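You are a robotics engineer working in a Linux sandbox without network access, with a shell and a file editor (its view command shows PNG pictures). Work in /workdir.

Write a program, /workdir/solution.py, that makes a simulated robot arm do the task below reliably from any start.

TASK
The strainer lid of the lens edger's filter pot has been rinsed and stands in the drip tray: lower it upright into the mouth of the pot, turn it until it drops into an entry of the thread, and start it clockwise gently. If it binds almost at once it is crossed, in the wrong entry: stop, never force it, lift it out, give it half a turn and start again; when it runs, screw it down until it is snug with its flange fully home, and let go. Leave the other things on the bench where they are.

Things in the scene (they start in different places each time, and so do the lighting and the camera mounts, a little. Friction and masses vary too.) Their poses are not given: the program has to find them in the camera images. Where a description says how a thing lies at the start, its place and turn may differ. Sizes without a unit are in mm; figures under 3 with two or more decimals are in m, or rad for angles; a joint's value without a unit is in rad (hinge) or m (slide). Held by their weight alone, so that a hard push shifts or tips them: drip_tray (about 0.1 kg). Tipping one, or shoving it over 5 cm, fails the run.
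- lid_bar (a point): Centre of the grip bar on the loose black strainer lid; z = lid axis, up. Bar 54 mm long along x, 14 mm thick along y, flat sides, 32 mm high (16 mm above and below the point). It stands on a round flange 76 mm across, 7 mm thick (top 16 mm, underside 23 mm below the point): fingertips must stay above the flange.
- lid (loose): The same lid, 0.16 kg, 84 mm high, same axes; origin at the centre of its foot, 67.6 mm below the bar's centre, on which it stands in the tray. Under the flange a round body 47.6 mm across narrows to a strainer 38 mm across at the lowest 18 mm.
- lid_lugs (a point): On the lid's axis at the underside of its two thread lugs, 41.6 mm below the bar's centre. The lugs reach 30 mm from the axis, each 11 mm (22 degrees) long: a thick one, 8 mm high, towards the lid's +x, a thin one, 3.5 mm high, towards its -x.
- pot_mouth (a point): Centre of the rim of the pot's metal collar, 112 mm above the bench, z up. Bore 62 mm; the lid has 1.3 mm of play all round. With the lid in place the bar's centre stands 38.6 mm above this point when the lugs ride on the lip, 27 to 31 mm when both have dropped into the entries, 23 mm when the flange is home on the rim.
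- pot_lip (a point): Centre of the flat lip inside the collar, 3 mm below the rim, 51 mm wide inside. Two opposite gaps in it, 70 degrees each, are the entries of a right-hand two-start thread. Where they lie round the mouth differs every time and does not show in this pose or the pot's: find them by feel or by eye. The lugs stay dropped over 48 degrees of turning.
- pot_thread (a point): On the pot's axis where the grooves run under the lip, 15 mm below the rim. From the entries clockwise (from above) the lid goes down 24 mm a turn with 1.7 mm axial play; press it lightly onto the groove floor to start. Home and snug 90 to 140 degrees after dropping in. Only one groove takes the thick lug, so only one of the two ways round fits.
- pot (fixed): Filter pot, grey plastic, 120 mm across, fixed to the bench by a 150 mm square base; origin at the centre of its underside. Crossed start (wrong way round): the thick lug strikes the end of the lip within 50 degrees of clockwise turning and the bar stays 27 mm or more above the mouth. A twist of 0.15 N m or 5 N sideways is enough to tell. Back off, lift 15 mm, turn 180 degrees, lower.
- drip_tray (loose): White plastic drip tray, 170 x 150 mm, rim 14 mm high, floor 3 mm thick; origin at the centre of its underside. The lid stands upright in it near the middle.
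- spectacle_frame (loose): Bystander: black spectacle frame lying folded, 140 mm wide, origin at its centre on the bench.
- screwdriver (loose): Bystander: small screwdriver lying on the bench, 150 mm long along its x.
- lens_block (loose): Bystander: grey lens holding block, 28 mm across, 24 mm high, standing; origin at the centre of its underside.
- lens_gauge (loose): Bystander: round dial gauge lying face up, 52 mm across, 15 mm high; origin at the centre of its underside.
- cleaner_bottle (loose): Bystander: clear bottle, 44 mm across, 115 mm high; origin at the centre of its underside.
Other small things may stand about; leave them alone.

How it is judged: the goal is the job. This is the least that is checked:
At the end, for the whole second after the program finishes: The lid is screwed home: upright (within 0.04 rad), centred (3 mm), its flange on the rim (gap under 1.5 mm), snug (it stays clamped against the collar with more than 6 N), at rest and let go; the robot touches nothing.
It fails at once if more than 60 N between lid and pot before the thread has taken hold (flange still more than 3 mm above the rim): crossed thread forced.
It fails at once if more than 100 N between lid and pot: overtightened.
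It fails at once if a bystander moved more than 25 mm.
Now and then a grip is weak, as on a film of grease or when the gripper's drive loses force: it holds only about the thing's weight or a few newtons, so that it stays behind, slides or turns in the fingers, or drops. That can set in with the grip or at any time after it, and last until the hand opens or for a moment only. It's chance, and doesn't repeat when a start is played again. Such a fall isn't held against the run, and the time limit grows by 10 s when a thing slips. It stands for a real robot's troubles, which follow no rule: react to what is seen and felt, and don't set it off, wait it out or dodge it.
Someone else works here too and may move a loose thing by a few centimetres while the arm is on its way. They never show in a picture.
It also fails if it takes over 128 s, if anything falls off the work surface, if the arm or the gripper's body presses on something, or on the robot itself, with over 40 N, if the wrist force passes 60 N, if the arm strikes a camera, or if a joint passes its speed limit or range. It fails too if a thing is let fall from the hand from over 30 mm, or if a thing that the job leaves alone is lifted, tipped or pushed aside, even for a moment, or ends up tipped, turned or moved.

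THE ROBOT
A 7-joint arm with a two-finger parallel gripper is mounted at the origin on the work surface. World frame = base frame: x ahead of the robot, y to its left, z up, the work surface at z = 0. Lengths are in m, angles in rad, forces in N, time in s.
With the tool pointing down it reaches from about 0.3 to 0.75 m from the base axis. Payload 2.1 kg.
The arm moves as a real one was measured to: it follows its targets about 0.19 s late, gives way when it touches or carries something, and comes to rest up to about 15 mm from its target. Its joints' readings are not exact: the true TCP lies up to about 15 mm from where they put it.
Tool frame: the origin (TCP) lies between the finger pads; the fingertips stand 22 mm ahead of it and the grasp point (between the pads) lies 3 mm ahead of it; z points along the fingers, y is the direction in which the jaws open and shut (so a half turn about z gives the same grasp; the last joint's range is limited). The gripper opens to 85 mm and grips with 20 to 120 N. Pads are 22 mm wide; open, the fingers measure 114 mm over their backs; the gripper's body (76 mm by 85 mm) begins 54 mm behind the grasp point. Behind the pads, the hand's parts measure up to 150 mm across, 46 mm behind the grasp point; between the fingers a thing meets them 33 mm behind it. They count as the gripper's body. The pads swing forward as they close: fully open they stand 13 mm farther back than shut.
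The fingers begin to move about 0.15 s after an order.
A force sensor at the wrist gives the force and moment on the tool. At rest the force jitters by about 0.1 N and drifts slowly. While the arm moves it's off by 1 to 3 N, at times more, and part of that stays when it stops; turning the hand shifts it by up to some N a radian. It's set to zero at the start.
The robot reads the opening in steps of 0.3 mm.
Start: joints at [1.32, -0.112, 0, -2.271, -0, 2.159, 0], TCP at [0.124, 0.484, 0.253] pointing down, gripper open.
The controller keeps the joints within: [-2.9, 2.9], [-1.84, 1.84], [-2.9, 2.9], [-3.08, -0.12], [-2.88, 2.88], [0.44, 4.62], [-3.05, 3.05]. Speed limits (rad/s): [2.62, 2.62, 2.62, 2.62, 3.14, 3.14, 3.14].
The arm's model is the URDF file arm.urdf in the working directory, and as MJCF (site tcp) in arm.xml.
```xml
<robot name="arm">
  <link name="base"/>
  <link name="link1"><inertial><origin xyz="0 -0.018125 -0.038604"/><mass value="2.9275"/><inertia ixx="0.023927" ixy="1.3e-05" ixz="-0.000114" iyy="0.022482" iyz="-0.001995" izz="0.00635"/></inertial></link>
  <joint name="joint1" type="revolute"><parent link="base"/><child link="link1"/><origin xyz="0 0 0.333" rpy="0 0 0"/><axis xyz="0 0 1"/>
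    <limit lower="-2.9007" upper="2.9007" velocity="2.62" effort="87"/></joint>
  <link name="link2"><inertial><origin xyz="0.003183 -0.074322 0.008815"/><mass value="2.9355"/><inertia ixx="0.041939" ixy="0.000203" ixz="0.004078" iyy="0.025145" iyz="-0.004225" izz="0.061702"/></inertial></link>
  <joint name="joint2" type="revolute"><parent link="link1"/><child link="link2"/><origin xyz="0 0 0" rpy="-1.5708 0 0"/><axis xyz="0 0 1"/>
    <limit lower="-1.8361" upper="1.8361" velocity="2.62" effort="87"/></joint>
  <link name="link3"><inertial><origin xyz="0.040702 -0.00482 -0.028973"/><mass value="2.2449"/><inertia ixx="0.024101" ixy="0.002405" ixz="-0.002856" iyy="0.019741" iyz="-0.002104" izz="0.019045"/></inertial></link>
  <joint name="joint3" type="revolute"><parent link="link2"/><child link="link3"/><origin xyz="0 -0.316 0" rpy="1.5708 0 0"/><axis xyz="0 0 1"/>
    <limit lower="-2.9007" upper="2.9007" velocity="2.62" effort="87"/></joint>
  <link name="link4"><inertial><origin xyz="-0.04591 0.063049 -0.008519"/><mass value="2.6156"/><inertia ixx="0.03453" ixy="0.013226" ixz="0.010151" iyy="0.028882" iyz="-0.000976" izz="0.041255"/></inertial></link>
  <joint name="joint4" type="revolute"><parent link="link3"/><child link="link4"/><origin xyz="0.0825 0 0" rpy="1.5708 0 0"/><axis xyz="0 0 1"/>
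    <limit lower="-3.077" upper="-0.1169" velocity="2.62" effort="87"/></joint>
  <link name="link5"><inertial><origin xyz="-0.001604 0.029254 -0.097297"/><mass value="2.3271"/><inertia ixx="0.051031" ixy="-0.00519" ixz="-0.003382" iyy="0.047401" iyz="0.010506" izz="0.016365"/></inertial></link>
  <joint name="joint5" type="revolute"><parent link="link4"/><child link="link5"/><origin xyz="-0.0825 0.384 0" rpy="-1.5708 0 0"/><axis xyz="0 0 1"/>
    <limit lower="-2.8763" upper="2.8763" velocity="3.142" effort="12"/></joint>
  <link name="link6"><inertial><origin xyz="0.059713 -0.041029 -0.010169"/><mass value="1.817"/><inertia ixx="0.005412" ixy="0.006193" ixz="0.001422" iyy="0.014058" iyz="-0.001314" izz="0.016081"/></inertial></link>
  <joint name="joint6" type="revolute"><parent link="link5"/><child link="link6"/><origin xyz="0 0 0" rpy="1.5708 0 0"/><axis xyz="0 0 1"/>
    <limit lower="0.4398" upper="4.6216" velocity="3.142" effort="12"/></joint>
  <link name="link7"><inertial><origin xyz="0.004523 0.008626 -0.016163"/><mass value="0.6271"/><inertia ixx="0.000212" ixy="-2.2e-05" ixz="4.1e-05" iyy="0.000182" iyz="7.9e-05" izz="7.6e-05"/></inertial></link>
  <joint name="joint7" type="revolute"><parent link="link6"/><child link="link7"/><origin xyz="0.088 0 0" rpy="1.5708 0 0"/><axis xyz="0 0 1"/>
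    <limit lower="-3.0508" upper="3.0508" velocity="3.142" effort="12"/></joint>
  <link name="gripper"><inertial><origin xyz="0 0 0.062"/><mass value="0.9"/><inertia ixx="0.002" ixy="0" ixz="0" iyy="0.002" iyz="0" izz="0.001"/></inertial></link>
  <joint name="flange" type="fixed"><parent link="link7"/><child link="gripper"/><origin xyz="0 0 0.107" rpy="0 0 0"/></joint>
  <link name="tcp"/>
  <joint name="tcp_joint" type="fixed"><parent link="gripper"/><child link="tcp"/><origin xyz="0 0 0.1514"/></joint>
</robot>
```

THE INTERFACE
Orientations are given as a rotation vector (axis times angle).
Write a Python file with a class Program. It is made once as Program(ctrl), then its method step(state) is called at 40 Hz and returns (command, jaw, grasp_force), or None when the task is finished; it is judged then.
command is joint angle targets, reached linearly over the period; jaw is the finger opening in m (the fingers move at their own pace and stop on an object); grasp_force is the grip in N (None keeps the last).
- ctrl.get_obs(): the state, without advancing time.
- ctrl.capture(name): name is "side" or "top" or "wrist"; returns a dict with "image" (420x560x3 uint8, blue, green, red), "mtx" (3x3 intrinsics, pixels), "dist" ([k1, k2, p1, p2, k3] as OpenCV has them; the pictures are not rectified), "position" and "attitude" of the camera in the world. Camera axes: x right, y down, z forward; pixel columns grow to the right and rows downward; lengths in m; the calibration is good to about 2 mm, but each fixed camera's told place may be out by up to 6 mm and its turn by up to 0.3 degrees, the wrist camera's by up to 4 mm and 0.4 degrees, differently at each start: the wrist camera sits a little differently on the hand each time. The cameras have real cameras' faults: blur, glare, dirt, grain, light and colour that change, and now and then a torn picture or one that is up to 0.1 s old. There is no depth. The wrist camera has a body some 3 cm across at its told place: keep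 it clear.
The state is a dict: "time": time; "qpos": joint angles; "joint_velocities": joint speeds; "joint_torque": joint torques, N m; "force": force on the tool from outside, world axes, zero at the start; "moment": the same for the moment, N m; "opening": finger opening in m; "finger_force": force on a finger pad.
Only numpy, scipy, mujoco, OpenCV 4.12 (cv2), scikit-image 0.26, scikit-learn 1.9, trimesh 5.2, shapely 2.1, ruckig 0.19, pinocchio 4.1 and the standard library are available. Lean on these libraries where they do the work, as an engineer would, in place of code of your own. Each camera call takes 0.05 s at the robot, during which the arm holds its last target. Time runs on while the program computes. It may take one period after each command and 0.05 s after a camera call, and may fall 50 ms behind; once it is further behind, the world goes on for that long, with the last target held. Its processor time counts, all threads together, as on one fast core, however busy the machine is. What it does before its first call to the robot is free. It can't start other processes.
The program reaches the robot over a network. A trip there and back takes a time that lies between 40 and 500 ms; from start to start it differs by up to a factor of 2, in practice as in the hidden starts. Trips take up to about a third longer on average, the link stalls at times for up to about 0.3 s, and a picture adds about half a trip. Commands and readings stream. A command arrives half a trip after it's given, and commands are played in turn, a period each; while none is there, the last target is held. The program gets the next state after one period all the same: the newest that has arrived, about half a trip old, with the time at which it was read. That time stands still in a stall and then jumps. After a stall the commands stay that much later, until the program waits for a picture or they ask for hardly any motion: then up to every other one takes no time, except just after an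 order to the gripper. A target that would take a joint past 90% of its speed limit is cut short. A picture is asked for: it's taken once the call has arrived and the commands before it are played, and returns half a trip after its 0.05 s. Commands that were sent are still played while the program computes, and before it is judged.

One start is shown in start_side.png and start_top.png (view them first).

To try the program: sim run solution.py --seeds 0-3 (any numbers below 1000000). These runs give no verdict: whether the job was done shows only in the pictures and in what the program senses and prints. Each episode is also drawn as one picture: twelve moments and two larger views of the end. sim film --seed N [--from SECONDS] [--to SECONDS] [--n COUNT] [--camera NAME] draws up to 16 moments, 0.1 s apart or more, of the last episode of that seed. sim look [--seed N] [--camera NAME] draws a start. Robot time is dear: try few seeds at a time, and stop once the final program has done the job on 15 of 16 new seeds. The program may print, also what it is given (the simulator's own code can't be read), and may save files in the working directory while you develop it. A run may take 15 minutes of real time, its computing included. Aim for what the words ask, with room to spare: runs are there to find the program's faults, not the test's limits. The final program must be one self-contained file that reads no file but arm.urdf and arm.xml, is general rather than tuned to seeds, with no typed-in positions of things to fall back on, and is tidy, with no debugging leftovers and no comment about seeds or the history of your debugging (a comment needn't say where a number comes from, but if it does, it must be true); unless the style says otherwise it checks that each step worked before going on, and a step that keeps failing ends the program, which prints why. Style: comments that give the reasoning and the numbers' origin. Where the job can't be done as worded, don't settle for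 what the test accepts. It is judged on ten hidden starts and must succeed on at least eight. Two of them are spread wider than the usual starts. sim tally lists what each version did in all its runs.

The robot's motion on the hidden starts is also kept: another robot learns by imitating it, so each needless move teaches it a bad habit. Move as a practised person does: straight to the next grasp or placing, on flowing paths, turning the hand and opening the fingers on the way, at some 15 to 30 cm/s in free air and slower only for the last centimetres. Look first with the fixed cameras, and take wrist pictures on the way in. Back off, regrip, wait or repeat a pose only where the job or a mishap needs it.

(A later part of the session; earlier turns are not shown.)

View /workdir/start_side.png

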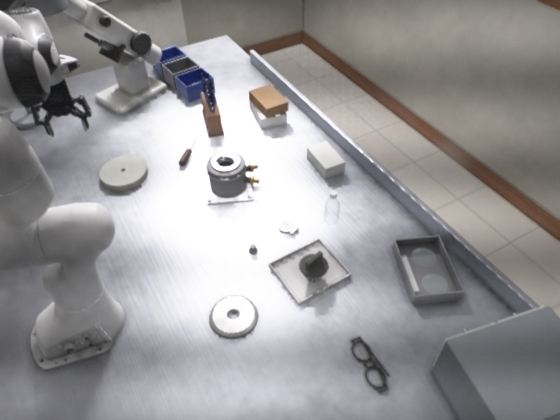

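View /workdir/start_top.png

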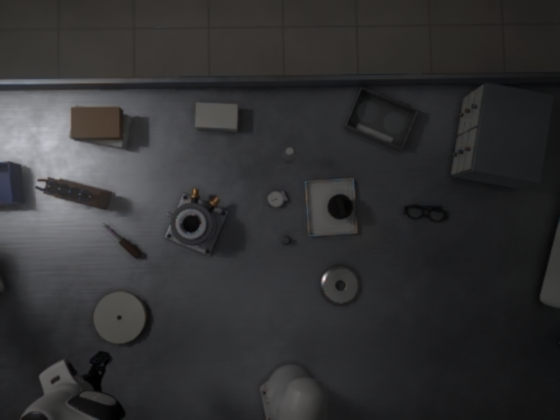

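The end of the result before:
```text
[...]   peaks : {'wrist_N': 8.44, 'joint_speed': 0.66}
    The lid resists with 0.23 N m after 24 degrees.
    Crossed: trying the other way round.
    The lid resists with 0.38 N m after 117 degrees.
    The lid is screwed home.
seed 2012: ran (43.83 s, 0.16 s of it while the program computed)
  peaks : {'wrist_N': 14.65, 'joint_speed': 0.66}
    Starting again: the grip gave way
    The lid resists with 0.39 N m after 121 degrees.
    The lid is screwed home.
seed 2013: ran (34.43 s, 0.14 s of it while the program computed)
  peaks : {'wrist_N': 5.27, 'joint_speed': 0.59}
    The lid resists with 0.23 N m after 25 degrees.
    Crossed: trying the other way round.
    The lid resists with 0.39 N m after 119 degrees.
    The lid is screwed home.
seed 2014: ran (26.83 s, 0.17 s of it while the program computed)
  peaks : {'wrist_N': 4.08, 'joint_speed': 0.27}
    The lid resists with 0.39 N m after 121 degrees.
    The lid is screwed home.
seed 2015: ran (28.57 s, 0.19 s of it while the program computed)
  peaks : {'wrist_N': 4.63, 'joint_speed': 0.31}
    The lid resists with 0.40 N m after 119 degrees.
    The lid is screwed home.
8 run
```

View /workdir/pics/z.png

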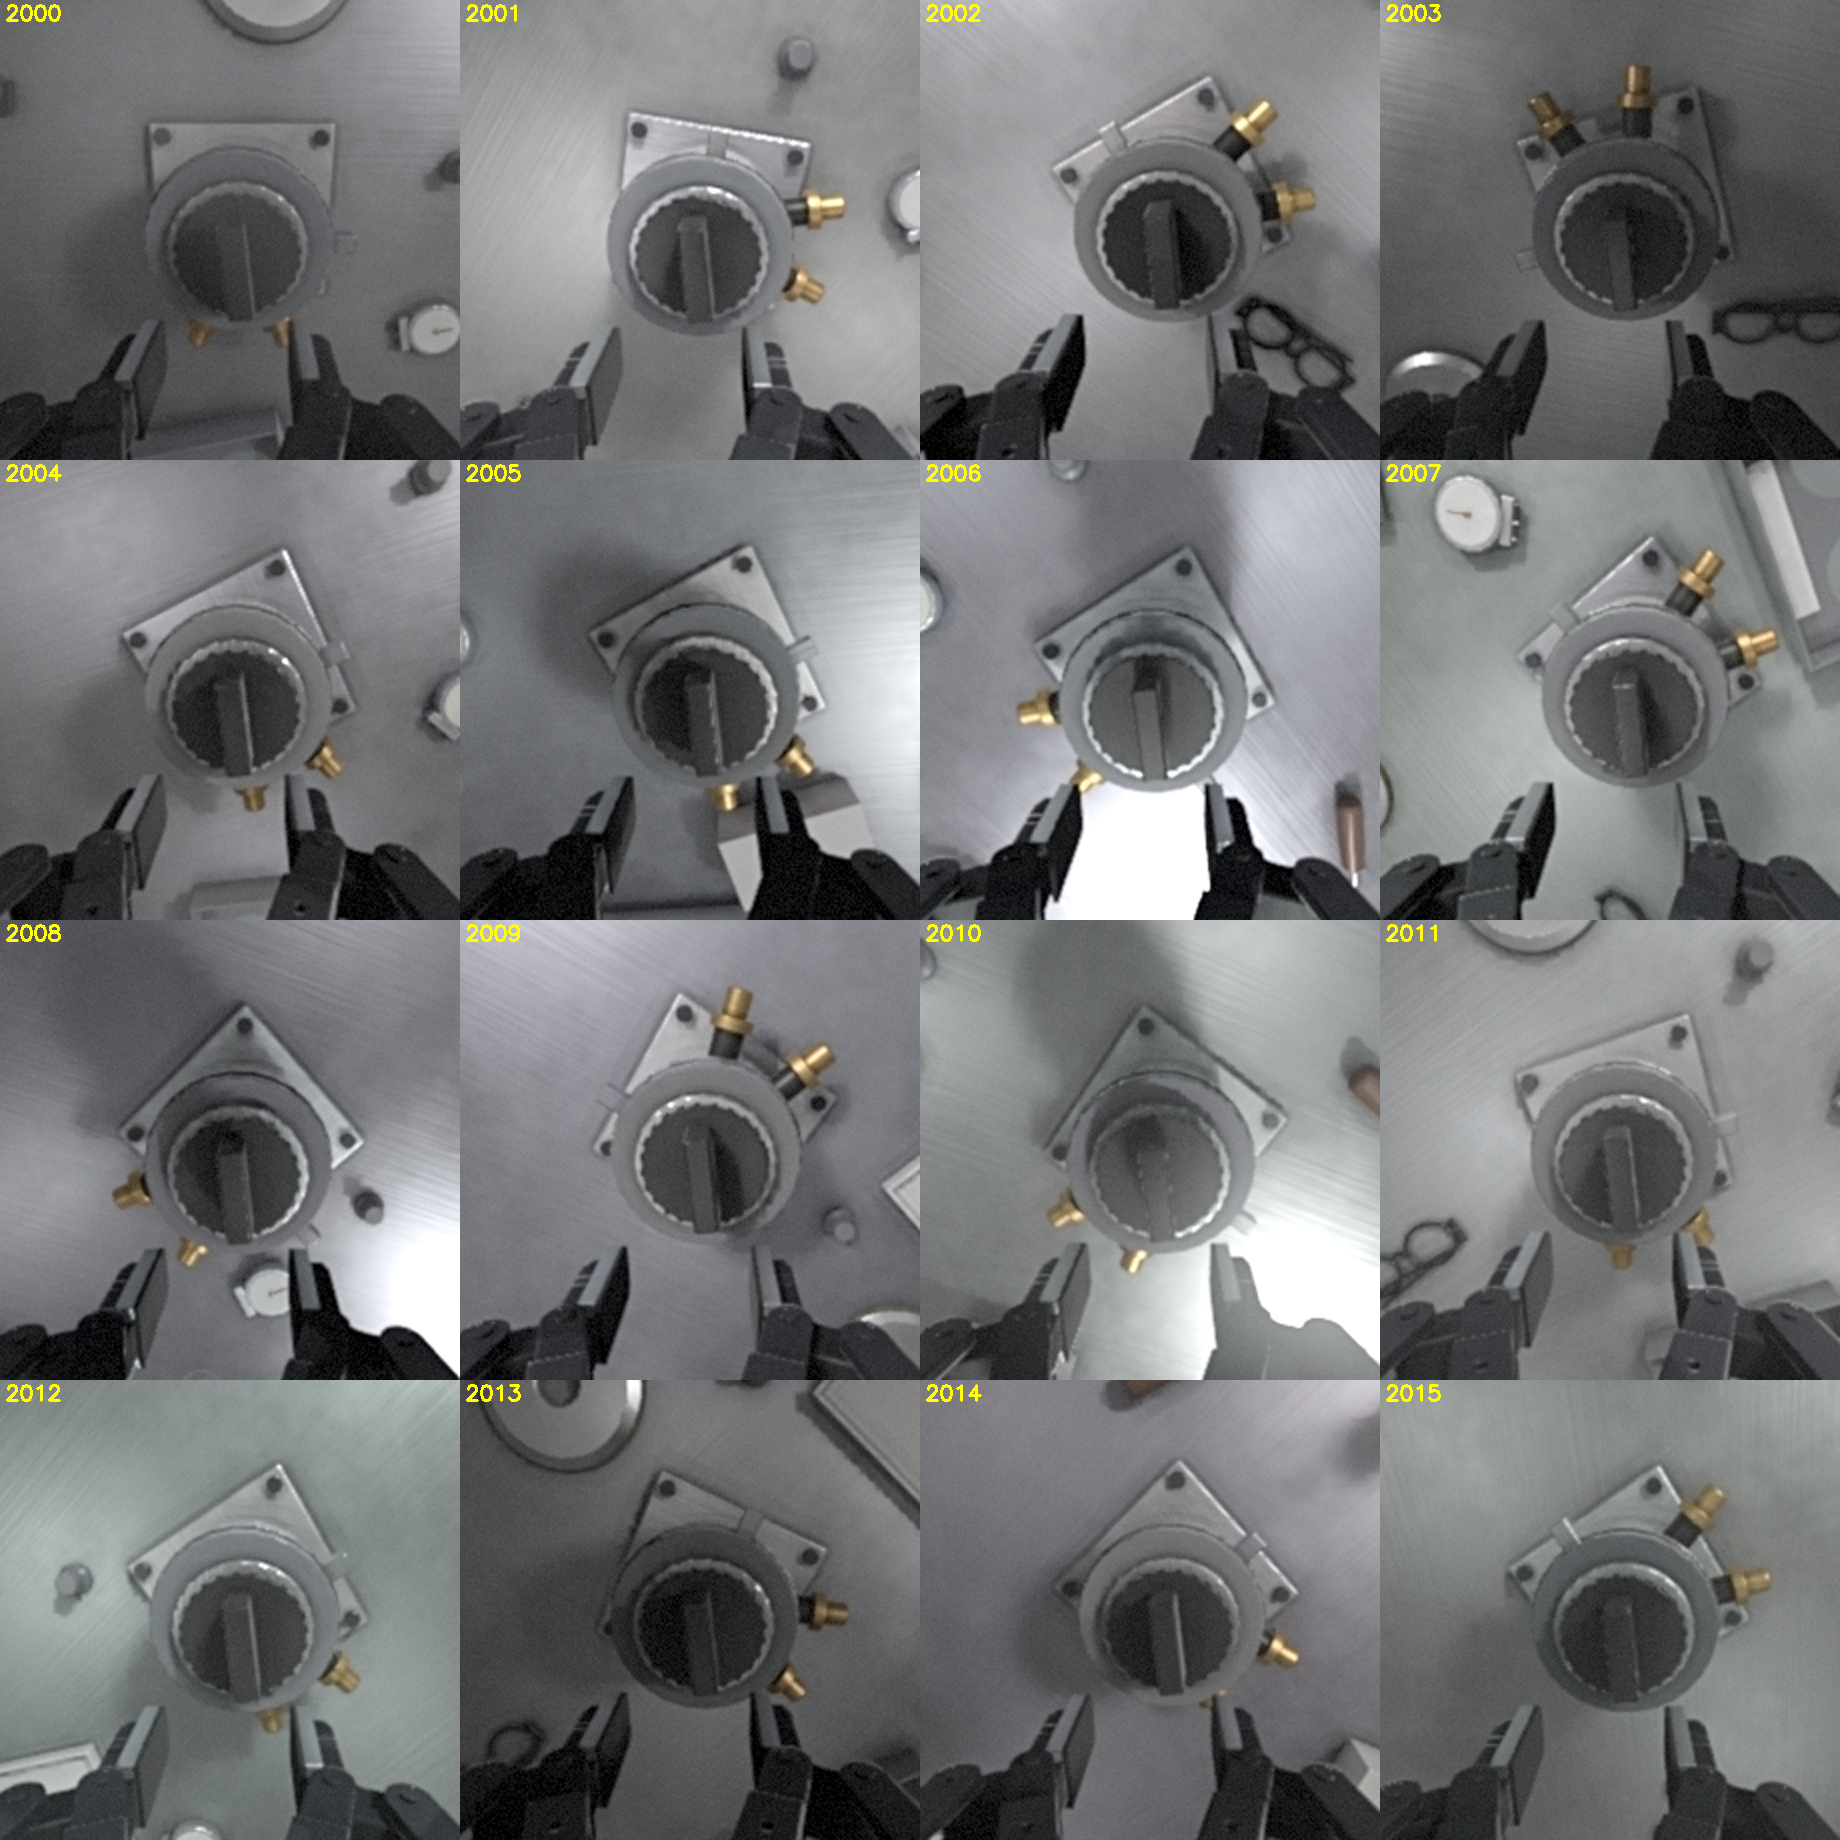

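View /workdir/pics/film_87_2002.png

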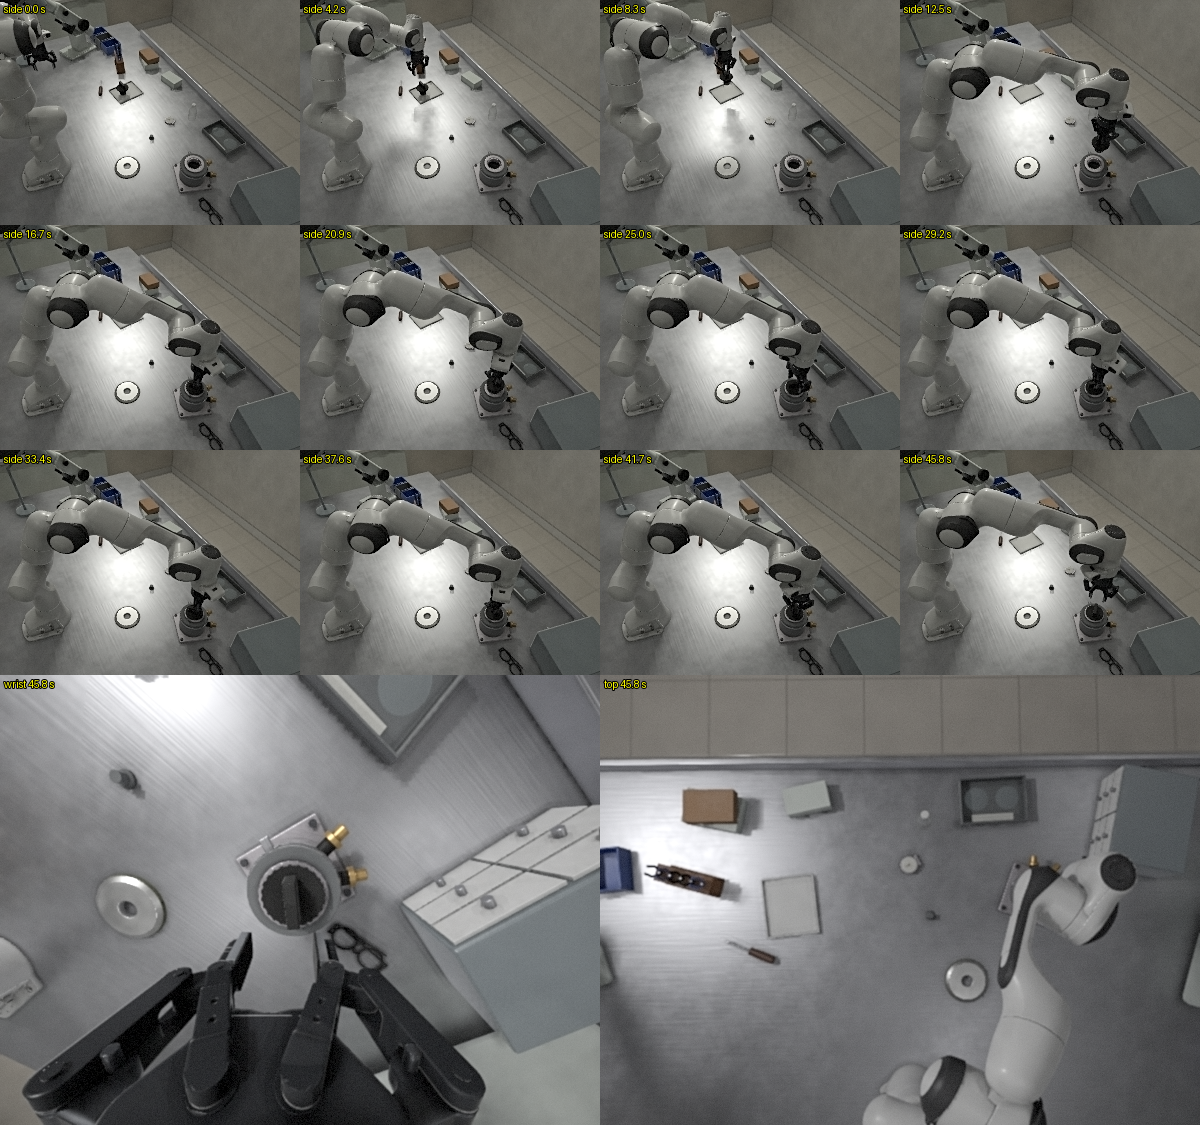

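```bash
cd /workdir && sim tally; ls -lt data | head -30; grep -rl "2012" data 2>/dev/null | head
```

```bash
cd /workdir && cat solution.py
```

```text
versions 1-7: 32 runs
version 8, dev/t2.py: 4 runs, on seeds 5,9-10,12; peak wrist force 8 N, highest fall 0 mm, largest shift of a thing to be left alone 0 mm
version 9, dev/t2.py: 3 runs, on seeds 5-6,12; peak wrist force 10 N, highest fall 0 mm, largest shift of a thing to be left alone 0 mm
version 10, dev/i_moved.py: 1 runs, on seeds 16; peak wrist force 4 N, highest fall 0 mm, largest shift of a thing to be left alone 0 mm
version 11, dev/i_potslip.py: 1 runs, on seeds 8; peak wrist force 8 N, highest fall 0 mm, largest shift of a thing to be left alone 0 mm
version 12, dev/i_entry.py: 1 runs, on seeds 14; peak wrist force 7 N, highest fall 0 mm, largest shift of a thing to be left alone 0 mm
version 13, dev/i_off3.py: 1 runs, on seeds 15; peak wrist force 10 N, highest fall 0 mm, largest shift of a thing to be left alone 0 mm
version 14, dev/i_drop.py: 1 runs, on seeds 18; peak wrist force 3 N, highest fall 102 mm, largest shift of a thing to be left alone 0 mm
version 15, dev/i_off3.py: 1 runs, on seeds 15; peak wrist force 10 N, highest fall 0 mm, largest shift of a thing to be left alone 0 mm
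version 16, dev/i_off15.py: 1 runs, on seeds 17; peak wrist force 13 N, highest fall 0 mm, largest shift of a thing to be left alone 0 mm
version 17, dev/i_entry.py: 1 runs, on seeds 14; peak wrist force 10 N, highest fall 0 mm, largest shift of a thing to be left alone 0 mm
version 18, dev/t3.py: 32 runs, on seeds 100-131; peak wrist force 0 N, highest fall 0 mm, largest shift of a thing to be left alone 0 mm
version 19, solution.py as it stands: 16 runs, on seeds 2000-2015; peak wrist force 15 N, highest fall 0 mm, largest shift of a thing to be left alone 0 mm
total 223796
-rw-r--r-- 1 agent agent  5858417 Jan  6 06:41 r_1799217607154958241.pkl
-rw-r--r-- 1 agent agent  5556515 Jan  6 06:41 r_1799217607136086234.pkl
-rw-r--r-- 1 agent agent  4467505 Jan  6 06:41 r_1799217606980944368.pkl
-rw-r--r-- 1 agent agent 11839377 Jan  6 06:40 r_1799217607194326258.pkl
-rw-r--r-- 1 agent agent  9029983 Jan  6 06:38 r_1799217410960630058.pkl
-rw-r--r-- 1 agent agent  7305210 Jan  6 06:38 r_1799217410829692482.pkl
-rw-r--r-- 1 agent agent  5484967 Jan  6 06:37 r_1799217410819299230.pkl
-rw-r--r-- 1 agent agent  4365831 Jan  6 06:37 r_1799217410933004200.pkl
-rw-r--r-- 1 agent agent  5687677 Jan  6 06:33 r_1799217138404199597.pkl
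-rw-r--r-- 1 agent agent  4451985 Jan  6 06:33 r_1799217138275599028.pkl
-rw-r--r-- 1 agent agent  4473713 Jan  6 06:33 r_1799217138374948202.pkl
-rw-r--r-- 1 agent agent  4528818 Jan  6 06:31 r_1799217008325124980.pkl
-rw-r--r-- 1 agent agent  4455089 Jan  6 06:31 r_1799217008456845041.pkl
-rw-r--r-- 1 agent agent  4440336 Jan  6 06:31 r_1799217008477153205.pkl
-rw-r--r-- 1 agent agent  4426368 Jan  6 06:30 r_1799217008408392795.pkl
-rw-r--r-- 1 agent agent  4597115 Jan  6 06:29 r_1799216891525826912.pkl
-rw-r--r-- 1 agent agent  4387568 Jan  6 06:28 r_1799216889874188921.pkl
-rw-r--r-- 1 agent agent  4195091 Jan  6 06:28 r_1799216890359571209.pkl
-rw-r--r-- 1 agent agent  4281236 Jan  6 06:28 r_1799216882487109766.pkl
-rw-r--r-- 1 agent agent  4553650 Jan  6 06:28 r_1799216858450155702.pkl
-rw-r--r-- 1 agent agent  5090843 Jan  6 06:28 r_1799216858466449601.pkl
-rw-r--r-- 1 agent agent  4483025 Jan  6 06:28 r_1799216858655885915.pkl
-rw-r--r-- 1 agent agent  4194315 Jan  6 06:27 r_1799216858581343106.pkl
-rw-r--r-- 1 agent agent  4979737 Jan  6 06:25 r_1799216685471653709.pkl
-rw-r--r-- 1 agent agent  4557530 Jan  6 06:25 r_1799216685465437493.pkl
-rw-r--r-- 1 agent agent  4413176 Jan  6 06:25 r_1799216685486806260.pkl
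-rw-r--r-- 1 agent agent  4209059 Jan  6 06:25 r_1799216685430843986.pkl
-rw-r--r-- 1 agent agent  5107412 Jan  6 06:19 r_1799216341356067580.pkl
-rw-r--r-- 1 agent agent  5135828 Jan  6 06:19 r_1799216341392835144.pkl
data/r_1799215885526941566.pkl
data/r_1799215762281160575.pkl
data/r_1799216685465437493.pkl
data/r_1799217138374948202.pkl
data/r_1799216889874188921.pkl
data/probe_1799215113755974288.pkl
data/r_1799217008325124980.pkl
data/r_1799216858466449601.pkl
data/r_1799216685430843986.pkl
data/r_1799217607154958241.pkl
```

```text
"""Screw the strainer lid into the mouth of the filter pot.

The fixed cameras give the places of lid and pot, the heading of the grip bar and
the heading of the thread's entries. One wrist picture above the lid and one above
the pot repeat that in the arm's own, slightly wrong, coordinates. The rest is done
by feel. A pose is (x, y, z, yaw) of the downward pointing TCP; the hand's x axis
lies along the grip bar, and turning clockwise lowers the yaw.
"""
import collections
import itertools

import cv2
import mujoco
import numpy as np
from ruckig import InputParameter, Ruckig, Trajectory
from scipy.interpolate import BPoly, CubicSpline
from scipy.optimize import least_squares
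from scipy.spatial.transform import Rotation

DT = 0.025
DEG = np.pi / 180
UP = np.array([0.0, 0.0, 1.0])

# Lid and pot, from the task's description. The lid is located by the centre of its
# flange's top face; its "height" is that of the bar's centre above the pot's mouth.
FLANGE_RADIUS = 0.038
BAR_ABOVE_FLANGE = 0.016
FLANGE_Z = 0.0546           # standing in the tray: 3 + 67.6 - 16 mm
MOUTH_Z = 0.112
COLLAR_RADIUS = 0.043       # not given: measured in the top camera's pictures
LID_WEIGHT = 1.6
PITCH = 0.024 / (2 * np.pi)
HEIGHT_HOME = 0.023
HEIGHT_DROPPED = 0.035      # between 31 mm (in the entries) and 38.6 mm (on the lip)
HEIGHT_INSIDE = 0.046       # above this the lid's body is not yet within the lip
ENTRY_HALF = 24 * DEG       # the lugs stay dropped over 48 degrees

GRASP_ABOVE_FLANGE = 0.032  # fingertips 10 mm clear of the flange, 22 mm of bar held
GRIP_FORCE = 30.0
SLACK_OPENING = 0.015       # 1 mm more than the bar
WRIST_LIMIT = 2.98          # joint 7 ends at 3.05
REACH = 0.745               # at carrying height the elbow is straight some 4 cm further out
LOWERING_SPEED = 0.03
SETTLE = 0.35               # before a picture: the arm is 0.19 s late, the picture up to 0.1 s old
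# A good start was measured to drag with up to 0.11 N m, so the task's 0.15 leaves little room.
BIND_TORQUE = 0.22
# The twist ends near 0.5 N m. With 4 mm/rad of pitch and a friction of about 0.25 (measured
# on the lip) at radii of 28 and 34 mm, that clamps with some 25 N: well within 6 to 100 N.
SNUG_TORQUE = 0.38

HEADINGS = np.arange(0, 180, 2.0) * DEG


class Failure(Exception):
    """The job cannot go on; the message says why."""


class Mishap(Exception):
    """The hand does not have the lid as planned: it must be found and gripped anew."""


def rot_z(angle):
    return Rotation.from_rotvec(angle * UP).as_matrix()


def along(yaw):
    return np.array([np.cos(yaw), np.sin(yaw), 0.0])


def nearest(heading, to):
    """Bar and entries look the same after a half turn: take the version nearest `to`."""
    return heading + np.pi * np.round((to - heading) / np.pi)


def raised(pose, rise):
    return pose + [0, 0, rise, 0]


# ---------------------------------------------------------------------------- seeing

class View:
    """One picture with its camera. An outline is a pair (points, tangents) in space,
    directed so that the brighter side is on its right hand as the camera sees it."""

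    def __init__(self, shot):
        self.mtx = np.array(shot["mtx"], float)
        image = cv2.undistort(shot["image"], self.mtx, np.array(shot["dist"], float))
        self.grey = cv2.GaussianBlur(image.astype(np.float32).mean(2), (0, 0), 0.6)
        self.log = np.log(self.grey + 6)    # steps in it do not depend on the exposure
        self.position = np.array(shot["position"], float)
        self.rotation = Rotation.from_rotvec(shot["attitude"]).as_matrix()

    def project(self, points):
        local = (points - self.position) @ self.rotation
        return local[..., :2] / np.maximum(local[..., 2:], 1e-3) * self.mtx.diagonal()[:2] + self.mtx[:2, 2]

    @staticmethod
    def sample(image, pixels):
        rows = pixels.reshape(-1, pixels.shape[-2], 2).astype(np.float32)
        values = cv2.remap(image, rows, None, cv2.INTER_LINEAR, borderMode=cv2.BORDER_REPLICATE)
        return values.reshape(pixels.shape[:-1])

    def normals(self, points, tangents):
        """Pixels of an outline and unit normals towards its brighter side."""
        pixels = self.project(points)
        run = self.project(points + 1e-4 * tangents) - pixels
        run /= np.linalg.norm(run, axis=-1, keepdims=True)
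        return pixels, np.stack([-run[..., 1], run[..., 0]], -1)

    def best_shift(self, outline, shifts):
        """Of the given shifts, the one that lays the outline on most edges."""
        pixels, normal = self.normals(outline[0] + shifts[:, None], outline[1])
        step = self.sample(self.log, pixels + 1.2 * normal) - self.sample(self.log, pixels - 1.2 * normal)
        return shifts[(step / (np.abs(step) + 0.1)).mean(1).argmax()]

    def fit(self, outline, spread, roughness=0.5):
        """Shift an outline onto the edges within 3 pixels of it. `spread` is how far off it
        may be (m), `roughness` how much the real edge wavers (pixels). Returns the shift
        and the share of the outline that found an edge."""
        points, tangents = outline
        shift = np.zeros(3)
        for reach in (3, 4 * roughness, 3 * roughness):
            pixels, normal = self.normals(points + shift, tangents)
            offsets = np.arange(-reach - 0.5, reach + 0.51, 0.25)
            profile = self.sample(self.grey, pixels[:, None] + offsets[:, None] * normal[:, None])
            slope = profile[:, 4:] - profile[:, :-4]
            best = slope.argmax(1)
            found = (best > 0) & (best < slope.shape[1] - 1) & (slope.max(1) > 0.02 * profile.mean(1) + 0.5)
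            if found.sum() < 10:
                return shift, 0.0
            edges = pixels + offsets[2:-2][best, None] * normal

            def misses(trial):
                return ((self.project(points + trial) - edges) * normal).sum(1)[found]

            shift = least_squares(lambda trial: np.r_[misses(trial), trial / spread], shift,
                                  loss="cauchy", f_scale=roughness, x_scale=1e-3).x
        return shift, (np.abs(misses(shift)) < 1.6 * roughness).sum() / len(points)

    def ring_map(self, xs, ys, z, rings):
        """For each centre in the plane z, how well the picture's gradients agree with
        concentric circles (1 at best). Their strength hardly counts, as the light varies."""
        x, y = np.meshgrid(xs, ys)
        plane = self.sample(self.log, self.project(np.dstack([x, y, np.full_like(x, z)])))
        plane = cv2.GaussianBlur(plane, (0, 0), 0.6)
        gx, gy = cv2.Sobel(plane, -1, 1, 0) / 8, cv2.Sobel(plane, -1, 0, 1) / 8
        strength = np.hypot(gx, gy) + 0.02
        cell = xs[1] - xs[0]
        half = round(COLLAR_RADIUS / cell) + 4
        y, x = np.mgrid[-half:half + 1, -half:half + 1]
        r = np.hypot(x, y) + 1e-9
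        bands = [(np.exp(-0.5 * (r - radius / cell) ** 2), sign) for radius, sign in rings]
        weight = sum(sign * band / band.sum() for band, sign in bands) / len(rings) / r
        return cv2.filter2D(gx / strength, -1, weight * x) + cv2.filter2D(gy / strength, -1, weight * y)


def circle(centre, radius, bright_inside=False):
    angles = np.arange(90) * 4 * DEG
    radial = np.c_[np.cos(angles), np.sin(angles), 0 * angles]
    return centre + radius * radial, np.cross(UP, radial) * (-1 if bright_inside else 1)


def collar_outline(view, mouth):
    return circle(mouth, COLLAR_RADIUS, bright_inside=True)


def flange_outline(view, lid):
    """Where the 7 mm flange faces the camera its lower edge is the one in silhouette."""
    points, tangents = circle(lid, FLANGE_RADIUS)
    points[(points - lid)[:, :2] @ (view.position - lid)[:2] > FLANGE_RADIUS ** 2, 2] -= 0.007
    return points, tangents


# Rings are (radius, +1 if brighter outside). From the wrist the flange's knurling shows.
Shape = collections.namedtuple("Shape", "rings outline roughness")
LID = Shape([(FLANGE_RADIUS, 1)], flange_outline, 1.1)
POT = Shape([(0.027, 1), (COLLAR_RADIUS, -1)], collar_outline, 0.5)


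def pad_outline(opening):
    """Silhouette of the fully open finger pads in the tool frame. Their tips stand about
    22 - 13 mm ahead of the TCP; 20 x 7.5 mm is the section that fits the pictures best."""
    corners = np.array([[-10, 7.5, -3.7], [-10, 7.5, 8.3], [-10, 0, 8.3], [10, 0, 8.3], [10, 0, -16.7]]) / 1000
    points, tangents = [], []
    for side in (-1, 1):
        pad = (corners + [0, opening / 2, 0]) * [1, side, 1]
        for a, b, count in zip(pad, pad[1:], (6, 10, 12, 12)):
            points.append(a + np.linspace(0.15, 0.85, count)[:, None] * (b - a))
            tangents.append(np.tile(side * (a - b) / np.linalg.norm(a - b), (count, 1)))
    return np.vstack(points), np.vstack(tangents)


def peak(scores, xs, ys, z):
    row, column = np.unravel_index(scores.argmax(), scores.shape)
    return scores[row, column], np.array([xs[column], ys[row], z])


def find_on_bench(top, side, z, shape):
    """Search all the arm can reach. The side camera only votes, within 12 mm, since the
    two calibrations disagree by that much. None if there is no convincing match."""
    xs, ys = np.arange(0.2, 0.86, 0.002), np.arange(-0.6, 0.6, 0.002)
    votes = cv2.dilate(side.ring_map(xs, ys, z, shape.rings), np.ones((13, 13)))
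    score, centre = peak(top.ring_map(xs, ys, z, shape.rings) + 0.6 * votes, xs, ys, z)
    shift, share = top.fit(shape.outline(top, centre), np.array([0.02, 0.02, 1e-4]))
    return centre + shift if score > 0.8 and share > 0.6 else None


def find_near(view, guess, reach, shape):
    """Search a wrist picture round a guess. The circle's size gives the height as well.
    Returns the centre, or None, and whether enough of the outline was seen to rely on it."""
    span = np.arange(-reach - 0.045, reach + 0.045, 0.002)
    xs, ys = guess[0] + span, guess[1] + span
    score, centre = max((peak(view.ring_map(xs, ys, z, shape.rings), xs, ys, z)
                         for z in guess[2] + np.array([-0.006, 0.004, 0.014])), key=lambda match: match[0])
    if score < 0.4:
        return None, False
    shift, share = view.fit(shape.outline(view, centre), 0.02, shape.roughness)
    return (centre + shift, True) if share > 0.7 else (centre, False)


def find_in_pot(view, mouth):
    """The lid shows poorly against the pot, but there only its height is unknown."""
    lid = mouth + view.best_shift(flange_outline(view, mouth), np.arange(0.005, 0.032, 0.001)[:, None] * UP)
    shift, share = view.fit(flange_outline(view, lid), np.array([3e-4, 3e-4, 0.003]), LID.roughness)
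    return (lid + shift, True) if share > 0.45 else (None, False)


def bar_heading(view, lid):
    """The bar is black on black, so the contrast is averaged along each edge that a
    heading would show; a step of either sign and a thin glint both count."""
    rise = 2 * BAR_ABOVE_FLANGE * UP
    footprint = np.array([[1, -1, 0], [1, 1, 0], [-1, 1, 0], [-1, -1, 0]]) * [0.027, 0.007, 0]
    scores = []
    for heading in HEADINGS:
        corners = lid + footprint @ rot_z(heading).T
        following = np.roll(corners, -1, 0)
        facing = (np.cross(following - corners, UP) * (view.position - corners)).sum(1) > 0
        # Top, bottom and upright edges; the hidden ones get no weight.
        starts = view.project(np.vstack([corners + rise, corners, corners]))
        runs = view.project(np.vstack([following + rise, following, corners + rise])) - starts
        lengths = np.linalg.norm(runs, axis=1) + 1e-6
        weights = lengths * np.r_[np.ones(4), 0.4 * facing, 0.7 * (facing | np.roll(facing, 1))]
        pixels = starts[:, None] + np.linspace(0.08, 0.92, 14)[:, None] * runs[:, None]
        across = (1.3 * runs[:, ::-1] * [-1, 1] / lengths[:, None])[:, None]
        left, middle, right = (view.sample(view.log, pixels + k * across) for k in (-1, 0, 1))
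        step, glint = right - left, middle - (left + right) / 2
        evidence = (np.abs((step / (np.abs(step) + 0.06)).mean(1))
                    + 0.5 * np.abs((glint / (np.abs(glint) + 0.04)).mean(1)))
        scores.append(np.average(evidence, weights=weights))
    return HEADINGS[np.argmax(scores)]


def entry_scores(view, mouth):
    """For each heading, how much darker than the rest of the lip two 70 degree gaps are."""
    angles = np.arange(120) * 3 * DEG
    radial = np.c_[np.cos(angles), np.sin(angles), 0 * angles]
    lip = mouth - 0.003 * UP + np.array([0.027, 0.028, 0.029])[:, None, None] * radial
    ring = view.sample(view.log, view.project(lip)).mean(0)
    gaps = np.abs(np.cos(angles - HEADINGS[:, None])) > np.cos(35 * DEG)
    return np.array([ring[~gap].mean() - ring[gap].mean() for gap in gaps])


# ---------------------------------------------------------------------------- the arm

class Arm:
    """Kinematics, and a model of the soft controller to feed forward through.

    The controller acts as springs and dampers in the joints plus Cartesian ones at the
    flange (about 0.5 N/mm at the TCP), and the joints have dry friction worth 2 to 3 N
    there. The numbers are rounded from fits to logged joint torques; those of joints 3
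    and 5, which hardly move, are estimates."""

    FREE = [0, 1, 3, 4, 5, 6]       # joint 3 stays near zero, so the elbow stays up
    FLANGE_TO_TCP = 0.1514
    JOINT_SPRING = np.array([41, 30, 50, 24, 35, 26, 13.5])
    JOINT_DAMPER = np.array([5, 7, 5, 5, 3, 2.4, 1.7])
    FLANGE_SPRING = np.repeat([380, 11.8], 3)
    FLANGE_DAMPER = np.repeat([36, 1.6], 3)
    FRICTION = np.array([0.58, 1.0, 0, 0.7, 0, 0.72, 0.33])
    # Load that the controller does not compensate: constant, per N m of gravity, per rad.
    BIAS = np.array([[-0.1, 0.94, 0, -1.46, 0, 0.14, 0],
                     [0, 0.079, 0, 0.104, 0, 0, 0],
                     [0.4, 2.03, 0, 0, 0, 0, 0]])

    def __init__(self):
        self.model = mujoco.MjModel.from_xml_path("arm.xml")
        self.data = mujoco.MjData(self.model)

    def forward(self, q):
        self.data.qpos[:] = q
        mujoco.mj_kinematics(self.model, self.data)
        mujoco.mj_comPos(self.model, self.data)
        return self.data.site_xpos[0].copy(), self.data.site_xmat[0].reshape(3, 3).copy()

    def jacobian(self, point):
        """Of a point on the hand, at the joints last given to forward()."""
        jac = np.zeros((6, 7))
        mujoco.mj_jac(self.model, self.data, jac[:3], jac[3:], point, self.model.site_bodyid[0])
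        return jac

    def inverse(self, pose, q):
        goal, q = rot_z(pose[3]) * [1, -1, -1], q.copy()
        for _ in range(10):
            position, rotation = self.forward(q)
            error = np.r_[pose[:3] - position, Rotation.from_matrix(goal @ rotation.T).as_rotvec()]
            if np.abs(error).max() < 1e-7:
                break
            q[self.FREE] += np.linalg.solve(self.jacobian(position)[:, self.FREE], error)
        return q

    def lead(self, q, speed, acceleration, sliding, force):
        """How far the target must stand off q for the arm to follow q and exert `force`
< truncated lines 313-632 >
... 1] + slip * (1 if np.linalg.norm(slip) > 0.004 else 0.5)

    # -- fetching the lid

    def grasp(self):
        motion = self.motion
        self.jaw = 0.055
        for _ in range(4):
            if self.lid is None:
                yield from self.search_bench()
            # A little to one side, so that the fingers do not hide the flange. The search
            # is wide, as someone may have moved the lid since it was last seen.
            yield from motion.travel(np.r_[self.lid + 0.012 * along(self.bar) + 0.12 * UP, self.bar])
            yield from hold(SETTLE)
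            if self.at_mouth(self.lid):
                view, self.lid, sure = self.look_for(find_in_pot, self.mouth)
            else:
                view, self.lid, sure = self.look_for(find_near, self.lid, 0.07, LID)
            if sure:
                break
        else:
            raise Failure("the wrist camera does not find the lid standing upright")
        self.bar = nearest(bar_heading(view, self.lid), self.bar)
        if abs(wrist_angle(self.lid, self.bar)) > WRIST_LIMIT:
            self.bar += np.pi * np.sign(wrist_angle(self.lid, self.bar))
        self.jaw = 0.042
        goal = np.r_[self.lid + GRASP_ABOVE_FLANGE * UP, self.bar]
        free = self.lift_force(12)
        descent = motion.path(raised(goal, 0.07), raised(goal, 0.05), goal, speed=0.13, acceleration=0.25)
        if (yield from until(descent, lambda: self.lift_force() > free + 5)):
            raise Mishap("the fingers met something on the way down")
        yield from self.close()

    def close(self):
        self.zero_twist()
        for _ in range(4):
            self.jaw = 0.0
            yield from until(hold(2), lambda: self.state["opening"] < 0.015)
            yield from hold(0.1)
            if self.lid_lost() or self.state["opening"] > 0.015:
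                raise Mishap("the fingers did not close on the bar")
            if not self.grip_weak(2):
                self.held = self.motion.tool.T @ (self.lid - self.motion.actual[:3])
                return
            print("The grip is weak: gripping again.")
            self.jaw = 0.03
            yield from until(hold(2), lambda: self.state["opening"] > 0.02)
        raise Failure("the gripper keeps losing its force")

    def carry(self):
        """In one arc, the lid's foot some 15 cm up between tray and pot (the bottle is 11.5)."""
        motion = self.motion
        motion.force[2] = LID_WEIGHT
        start, end = motion.pose, self.viewpoint(self.look_yaw)

        def trouble():
            # Once past the tray the pot is the nearest safe place for a weakly held lid.
            over_tray = np.linalg.norm((motion.pose - start)[:2]) < 0.05
            return self.lid_lost() or (over_tray and self.grip_weak())

        if (yield from until(motion.path(raised(start, 0.12), raised(start, 0.18), raised(end, 0.02), end), trouble)):
            yield from motion.brake()
            # Shut fingers must not be sent down onto a lid that has already left them.
            if not (yield from until(hold(motion.delay), self.lid_lost)):
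                yield from self.put_back(start)
            raise Mishap("the grip gave way")

    def find_mouth(self):
        """One picture gives the mouth, its entries and the lid's seat in the fingers."""
        for _ in range(3):
            yield from until(hold(SETTLE), self.lid_lost)
            self.check_in_hand()
            view, mouth, sure = self.look_for(find_near, self.mouth, 0.03, POT)
            self.check_in_hand()
            if mouth is not None:
                self.mouth = mouth
            if sure:
                break
            # Further off, the lid hides less, and glare falls elsewhere.
            aside = np.r_[0.015 * along(self.look_yaw) + 0.01 * UP, 0]
            yield from self.motion.path(self.viewpoint(self.look_yaw) + aside)
        else:
            raise Failure("the wrist camera does not find the pot's mouth")
        self.entry = nearest(HEADINGS[(self.entry_votes + entry_scores(view, mouth)).argmax()], self.entry)
        self.measure_hold(view)

    def put_back(self, start):
        """Stand a weakly held lid down again; it may hang lower in the fingers by now."""
        free = self.lift_force(12)
        descent = self.motion.path(np.r_[start[:2], self.motion.pose[2], start[3]], start, speed=0.08)
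        if not (yield from until(descent, lambda: self.lid_lost() or self.lift_force() > free + 4)):
            yield from hold(0.2)

    def let_go(self, opening):
        """First take the load off the soft arm, or it would spring as the fingers open."""
        motion = self.motion
        motion.force[:] = 0
        if motion.touching:
            yield from motion.path(np.r_[motion.actual[:3], motion.pose[3]], speed=0.1)
        self.jaw = opening
        if not (yield from until(hold(2), lambda: self.state["opening"] > 0.018)):
            raise Failure("the gripper does not open")
        motion.touching = False

    def withdraw(self):
        """Let go and rise clear of the bar. The lid is then expected below the hand if that
        is the pot or where it was picked up; anywhere else it has to be searched for."""
        motion = self.motion
        if self.at_mouth(motion.pose):
            self.lid, self.bar = self.mouth + 0.015 * UP, motion.pose[3]
        yield from self.let_go(0.045)
        if motion.pose[2] < self.lid[2] + 0.1:
            yield from motion.path(raised(motion.pose, self.lid[2] + 0.11 - motion.pose[2]), speed=0.18)
        if np.linalg.norm(motion.pose[:2] - self.lid[:2]) > 0.12:
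            self.lid = None

    # -- in the pot

    def drop_yaw(self):
        """Halfway from the entries' middle to their clockwise end, if joint 7 can get there."""
        facing = wrist_angle(self.mouth, 0)
        return np.clip(self.entry - ENTRY_HALF / 2, facing - WRIST_LIMIT, facing + WRIST_LIMIT)

    def insert(self):
        """Look, then sweep onto the axis while the foot (68 mm below the bar) clears the rim."""
        yield from self.find_mouth()
        yaw = self.drop_yaw()
        sweep = self.motion.path(self.over_mouth(0.104, yaw), self.over_mouth(0.095, yaw),
                                 self.over_mouth(0.085, yaw), self.over_mouth(0.06, yaw),
                                 speed=0.1, acceleration=0.25, end_speed=LOWERING_SPEED)
        yield from self.lower(yaw, sweep)

    def lower(self, yaw, approach=()):
        """Come down until the lugs have dropped into the entries or rest on something."""
        motion = self.motion
        free = self.lift_force(12)

        def landed():
            self.check_in_hand()
            return self.lift_force() > free + 5 or self.height() < HEIGHT_DROPPED

        def descent():
            yield from approach
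            yield from motion.path(self.over_mouth(0.028, yaw), speed=LOWERING_SPEED, acceleration=0.25)
            yield from hold(motion.delay + 0.2)

        self.zero_twist()
        yield from until(descent(), landed)

    def press(self, yaw, depth=0.003):
        """Keep the lid on the axis and lean on it. The target trails below wherever the hand
        is: 3 mm and the lid's weight make about 5 N, twice the arm's friction."""
        motion = self.motion
        motion.touching = True
        motion.force[2] = max(motion.force[2] - 15 * DT, -1.5)
        motion.drift_to(self.over_mouth(self.height() - depth, yaw))
        self.check_in_hand()

    def seat(self):
        """Get the lugs down into the entries if they have not dropped by themselves."""
        motion = self.motion
        yaw = motion.pose[3]
        if self.height() > HEIGHT_INSIDE:
            print("The lid has not gone in: looking at the mouth again.")
            motion.touching, motion.force[2] = False, LID_WEIGHT
            yield from motion.path(self.over_mouth(0.1, yaw), self.over_mouth(0.11, yaw),
                                   self.viewpoint(self.look_yaw), speed=0.15)
            yield from self.insert()
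            return
        # With so little play a lug can catch on the rim, or the body on the lip. Rock the lid
        # along the bar, across it and along it again, harder as it goes on.
        for time in np.arange(-0.3, 4.8, DT):
            if self.height() < HEIGHT_DROPPED:
                break
            self.press(yaw, depth=0.005)
            swing = (6 + time) * np.sin(2 * np.pi * max(time, 0) / 1.6)
            motion.force[:2] = swing * along(yaw + np.pi / 2 * (time // 1.6))[:2]
            yield
        motion.force[:2] = 0
        if self.height() > HEIGHT_DROPPED:
            # A lid that has slid down in the fingers seems higher than it is.
            self.measure_hold(self.look("wrist"))
            yield from self.feel_for_entries()

    def feel_for_entries(self):
        """Turn the lid on the lip until it drops; half a turn must bring an entry."""
        motion = self.motion
        rate, began = 0.0, motion.actual[3]
        for _ in hold(8):
            if self.height() < HEIGHT_DROPPED or self.twist() > BIND_TORQUE:
                break
            if motion.q[6] > WRIST_LIMIT - 0.02:
                # Let the hand catch up first: the last degrees may still bring the drop.
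                if (yield from until(hold(motion.delay + 0.2), lambda: self.height() < HEIGHT_DROPPED)):
                    break
                yield from self.regrip(half_turn=True)
                rate = 0.0
            rate = min(rate + 1.5 * DT, 25 * DEG)
            self.press(motion.pose[3] - rate * DT, depth=0.01)     # deep enough to drop at once
            yield
        if self.height() < HEIGHT_DROPPED and abs(motion.actual[3] - began) > 5 * DEG:
            # It takes some 8 degrees from the entry's start until the drop is felt.
            self.entry = motion.actual[3] - ENTRY_HALF + 8 * DEG

    def regrip(self, half_turn=False):
        """Open and take the bar afresh, at the right depth. Opened wide, the hand can go
        half a turn back round the 54 mm bar without rising."""
        motion = self.motion
        yield from until(hold(1), lambda: abs(motion.actual[3] - motion.pose[3]) < 2 * DEG)
        # Fingers pried apart mean that the lid has stayed behind, by the 22 mm pads' lever.
        behind = max(self.state["opening"] - 0.014, 0) / 0.022
        yaw = motion.actual[3] + behind + np.pi * half_turn
        yield from self.let_go(0.075 if half_turn else 0.035)
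        self.lid = np.r_[self.mouth[:2], motion.actual[2] - self.held[2]]
        goal = np.r_[self.lid + GRASP_ABOVE_FLANGE * UP, yaw]
        self.entry += np.pi * half_turn
        yield from motion.path(goal, speed=0.1, turn=2.0, acceleration=0.25)
        yield from self.close()

    def turn(self, bind_torque):
        """Turn clockwise until the lid resists. Returns whether that is the snug stop.

        Both stops are stiff (0.15 to 0.2 N m for each degree of target, as measured) and
        are felt half a second late. So the target may only lead the measured yaw by an
        angle that would be harmless if the lid had just stopped: little where a crossed lid
        binds (24 degrees from the entries' middle) and where the flange comes home (about
        115), more in between, and less as the twist grows."""
        motion = self.motion
        rate = 0.0
        for _ in hold(25):
            starting = self.turned() < 40 * DEG
            if self.twist() > (bind_torque if starting else SNUG_TORQUE):
                print(f"The lid resists with {self.twist():.2f} N m after {self.turned() / DEG:.0f} degrees.")
                return self.turned() > 90 * DEG
            if self.turned() > 150 * DEG:
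                raise Mishap("the lid turns without coming home")
            lag = motion.actual[3] - motion.pose[3]
            travel_left = WRIST_LIMIT - motion.q[6]
            out_of_turn = travel_left < 0.5 * DEG and lag < 2 * DEG
            if out_of_turn or self.grip_weak() or self.held[2] > GRASP_ABOVE_FLANGE + 0.008:
                yield from self.regrip(half_turn=out_of_turn)
                rate = 0.0
                continue
            lead = np.interp((self.entry - motion.pose[3]) / DEG, [33, 50, 88, 106], [3, 22, 22, 4]) * DEG
            room = lead * (1 - self.twist() / (0.55 if starting else 0.7)) - lag
            wanted = min(0.85 * lead / motion.delay, room / 0.12, travel_left / 0.15)
            rate = max(min(wanted, rate + 1.5 * DT), 0)
            if self.turned() < 55 * DEG:
                self.press(motion.pose[3] - rate * DT)
            else:
                self.run_down(motion.pose[3] - rate * DT)
            yield
        raise Failure("the lid neither runs nor binds")

    def run_down(self, yaw):
        """Once the thread has the lid, the pads only drive the bar, with a little slack. The
        hand is never quite upright; held tight, the lid would rub on one side of the
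        rim, and that feels like being snug."""
        motion = self.motion
        self.jaw, motion.touching = SLACK_OPENING, True
        motion.force[2] = min(motion.force[2] + 15 * DT, 0)
        height = HEIGHT_HOME + max(110 * DEG - (self.entry - yaw), 0) * PITCH
        motion.drift_to(self.over_mouth(height, yaw))

    def other_way_round(self):
        """Back off, lift the lid out and lower it half a turn further on. The lift is more
        than the depth of the grip: a lid that stays behind is not twisted by the fast turn."""
        motion = self.motion
        yaw = motion.pose[3] + max(self.turned() - 14 * DEG, 5 * DEG)
        motion.force[2] = LID_WEIGHT
        yield from motion.path(self.over_mouth(self.height(), yaw), speed=0.1, turn=0.8)
        motion.touching = False
        yield from motion.path(self.over_mouth(0.058, yaw), speed=0.09, acceleration=0.4)
        # Anticlockwise if joint 7 reaches the entry that way: it leaves room for screwing.
        self.entry += np.pi if wrist_angle(self.mouth, self.entry + np.pi) > -WRIST_LIMIT - 17 * DEG else -np.pi
        yaw = self.drop_yaw()
        half_turn = motion.path(self.over_mouth(0.058, yaw), speed=0.1, turn=1.8, acceleration=0.2)
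        if (yield from until(half_turn, self.lid_lost)):
            yield from motion.brake()
        self.check_in_hand()
        yield from self.lower(yaw)

    def screw_home(self):
        binds = 0
        for _ in range(6):
            if self.height() > HEIGHT_DROPPED:
                yield from self.seat()
                if self.height() > HEIGHT_DROPPED:
                    continue
            self.entry = nearest(self.entry, self.motion.actual[3] + 55 * DEG)
            # If it has bound both ways round, one of the two was only stiff going.
            if (yield from self.turn(BIND_TORQUE * (1 if binds < 2 else 1.4))):
                return
            binds += 1
            print("Crossed: trying the other way round.")
            yield from self.other_way_round()
        raise Failure("the lid does not take the thread")
```

```bash
cd /workdir && sim film --seed 2012 --from 3 --to 18 --n 16; ls -t *.png pics | head -5; ls -t /tmp/bash_jobs.*/ | head -0; grep -l "2012" /tmp/bash_jobs.*/*/stdout 2>/dev/null | xargs -r grep -h -A8 "seed 2012" | head -30
```

```text
picture: /workdir/pics/part_2_2012.png
start_side.png
start_top.png

pics:
part_2_2012.png
```

View /workdir/pics/part_2_2012.png

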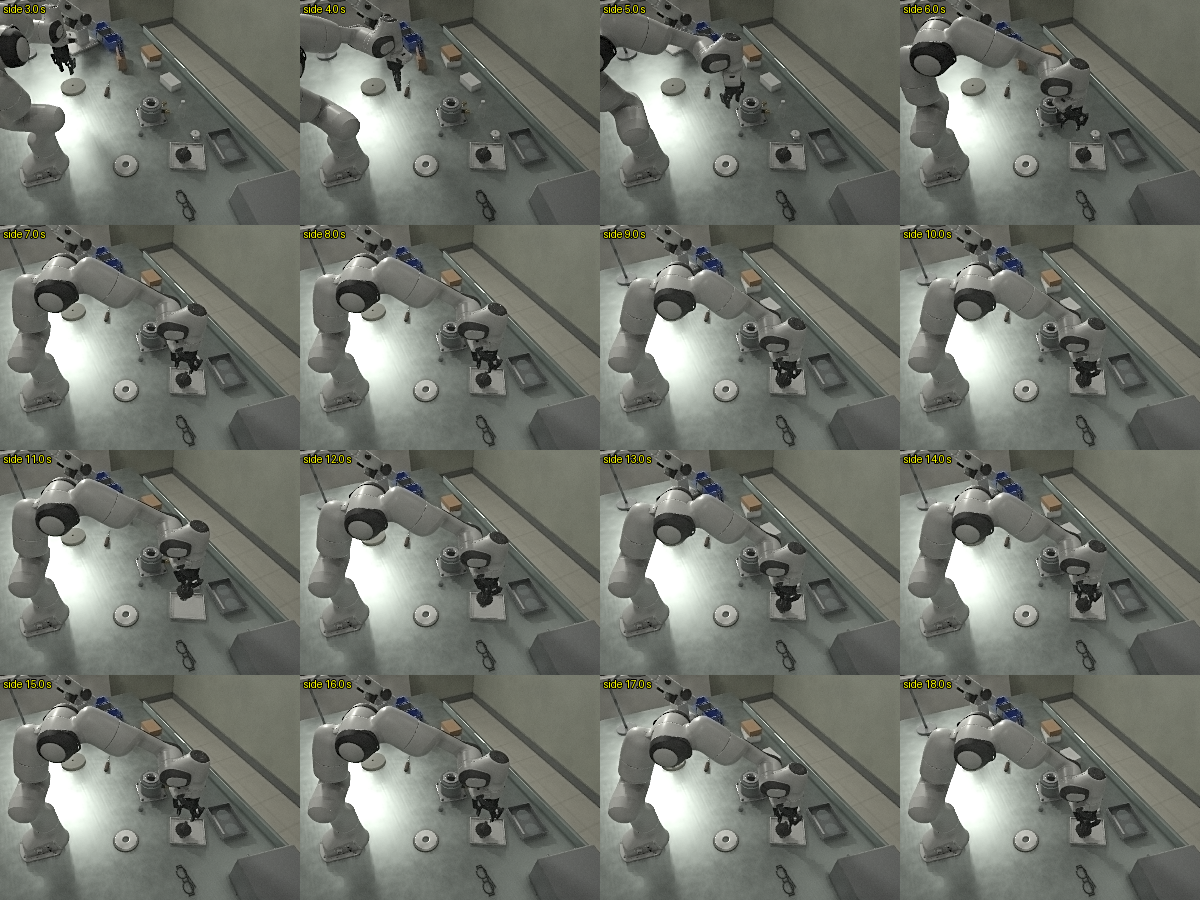

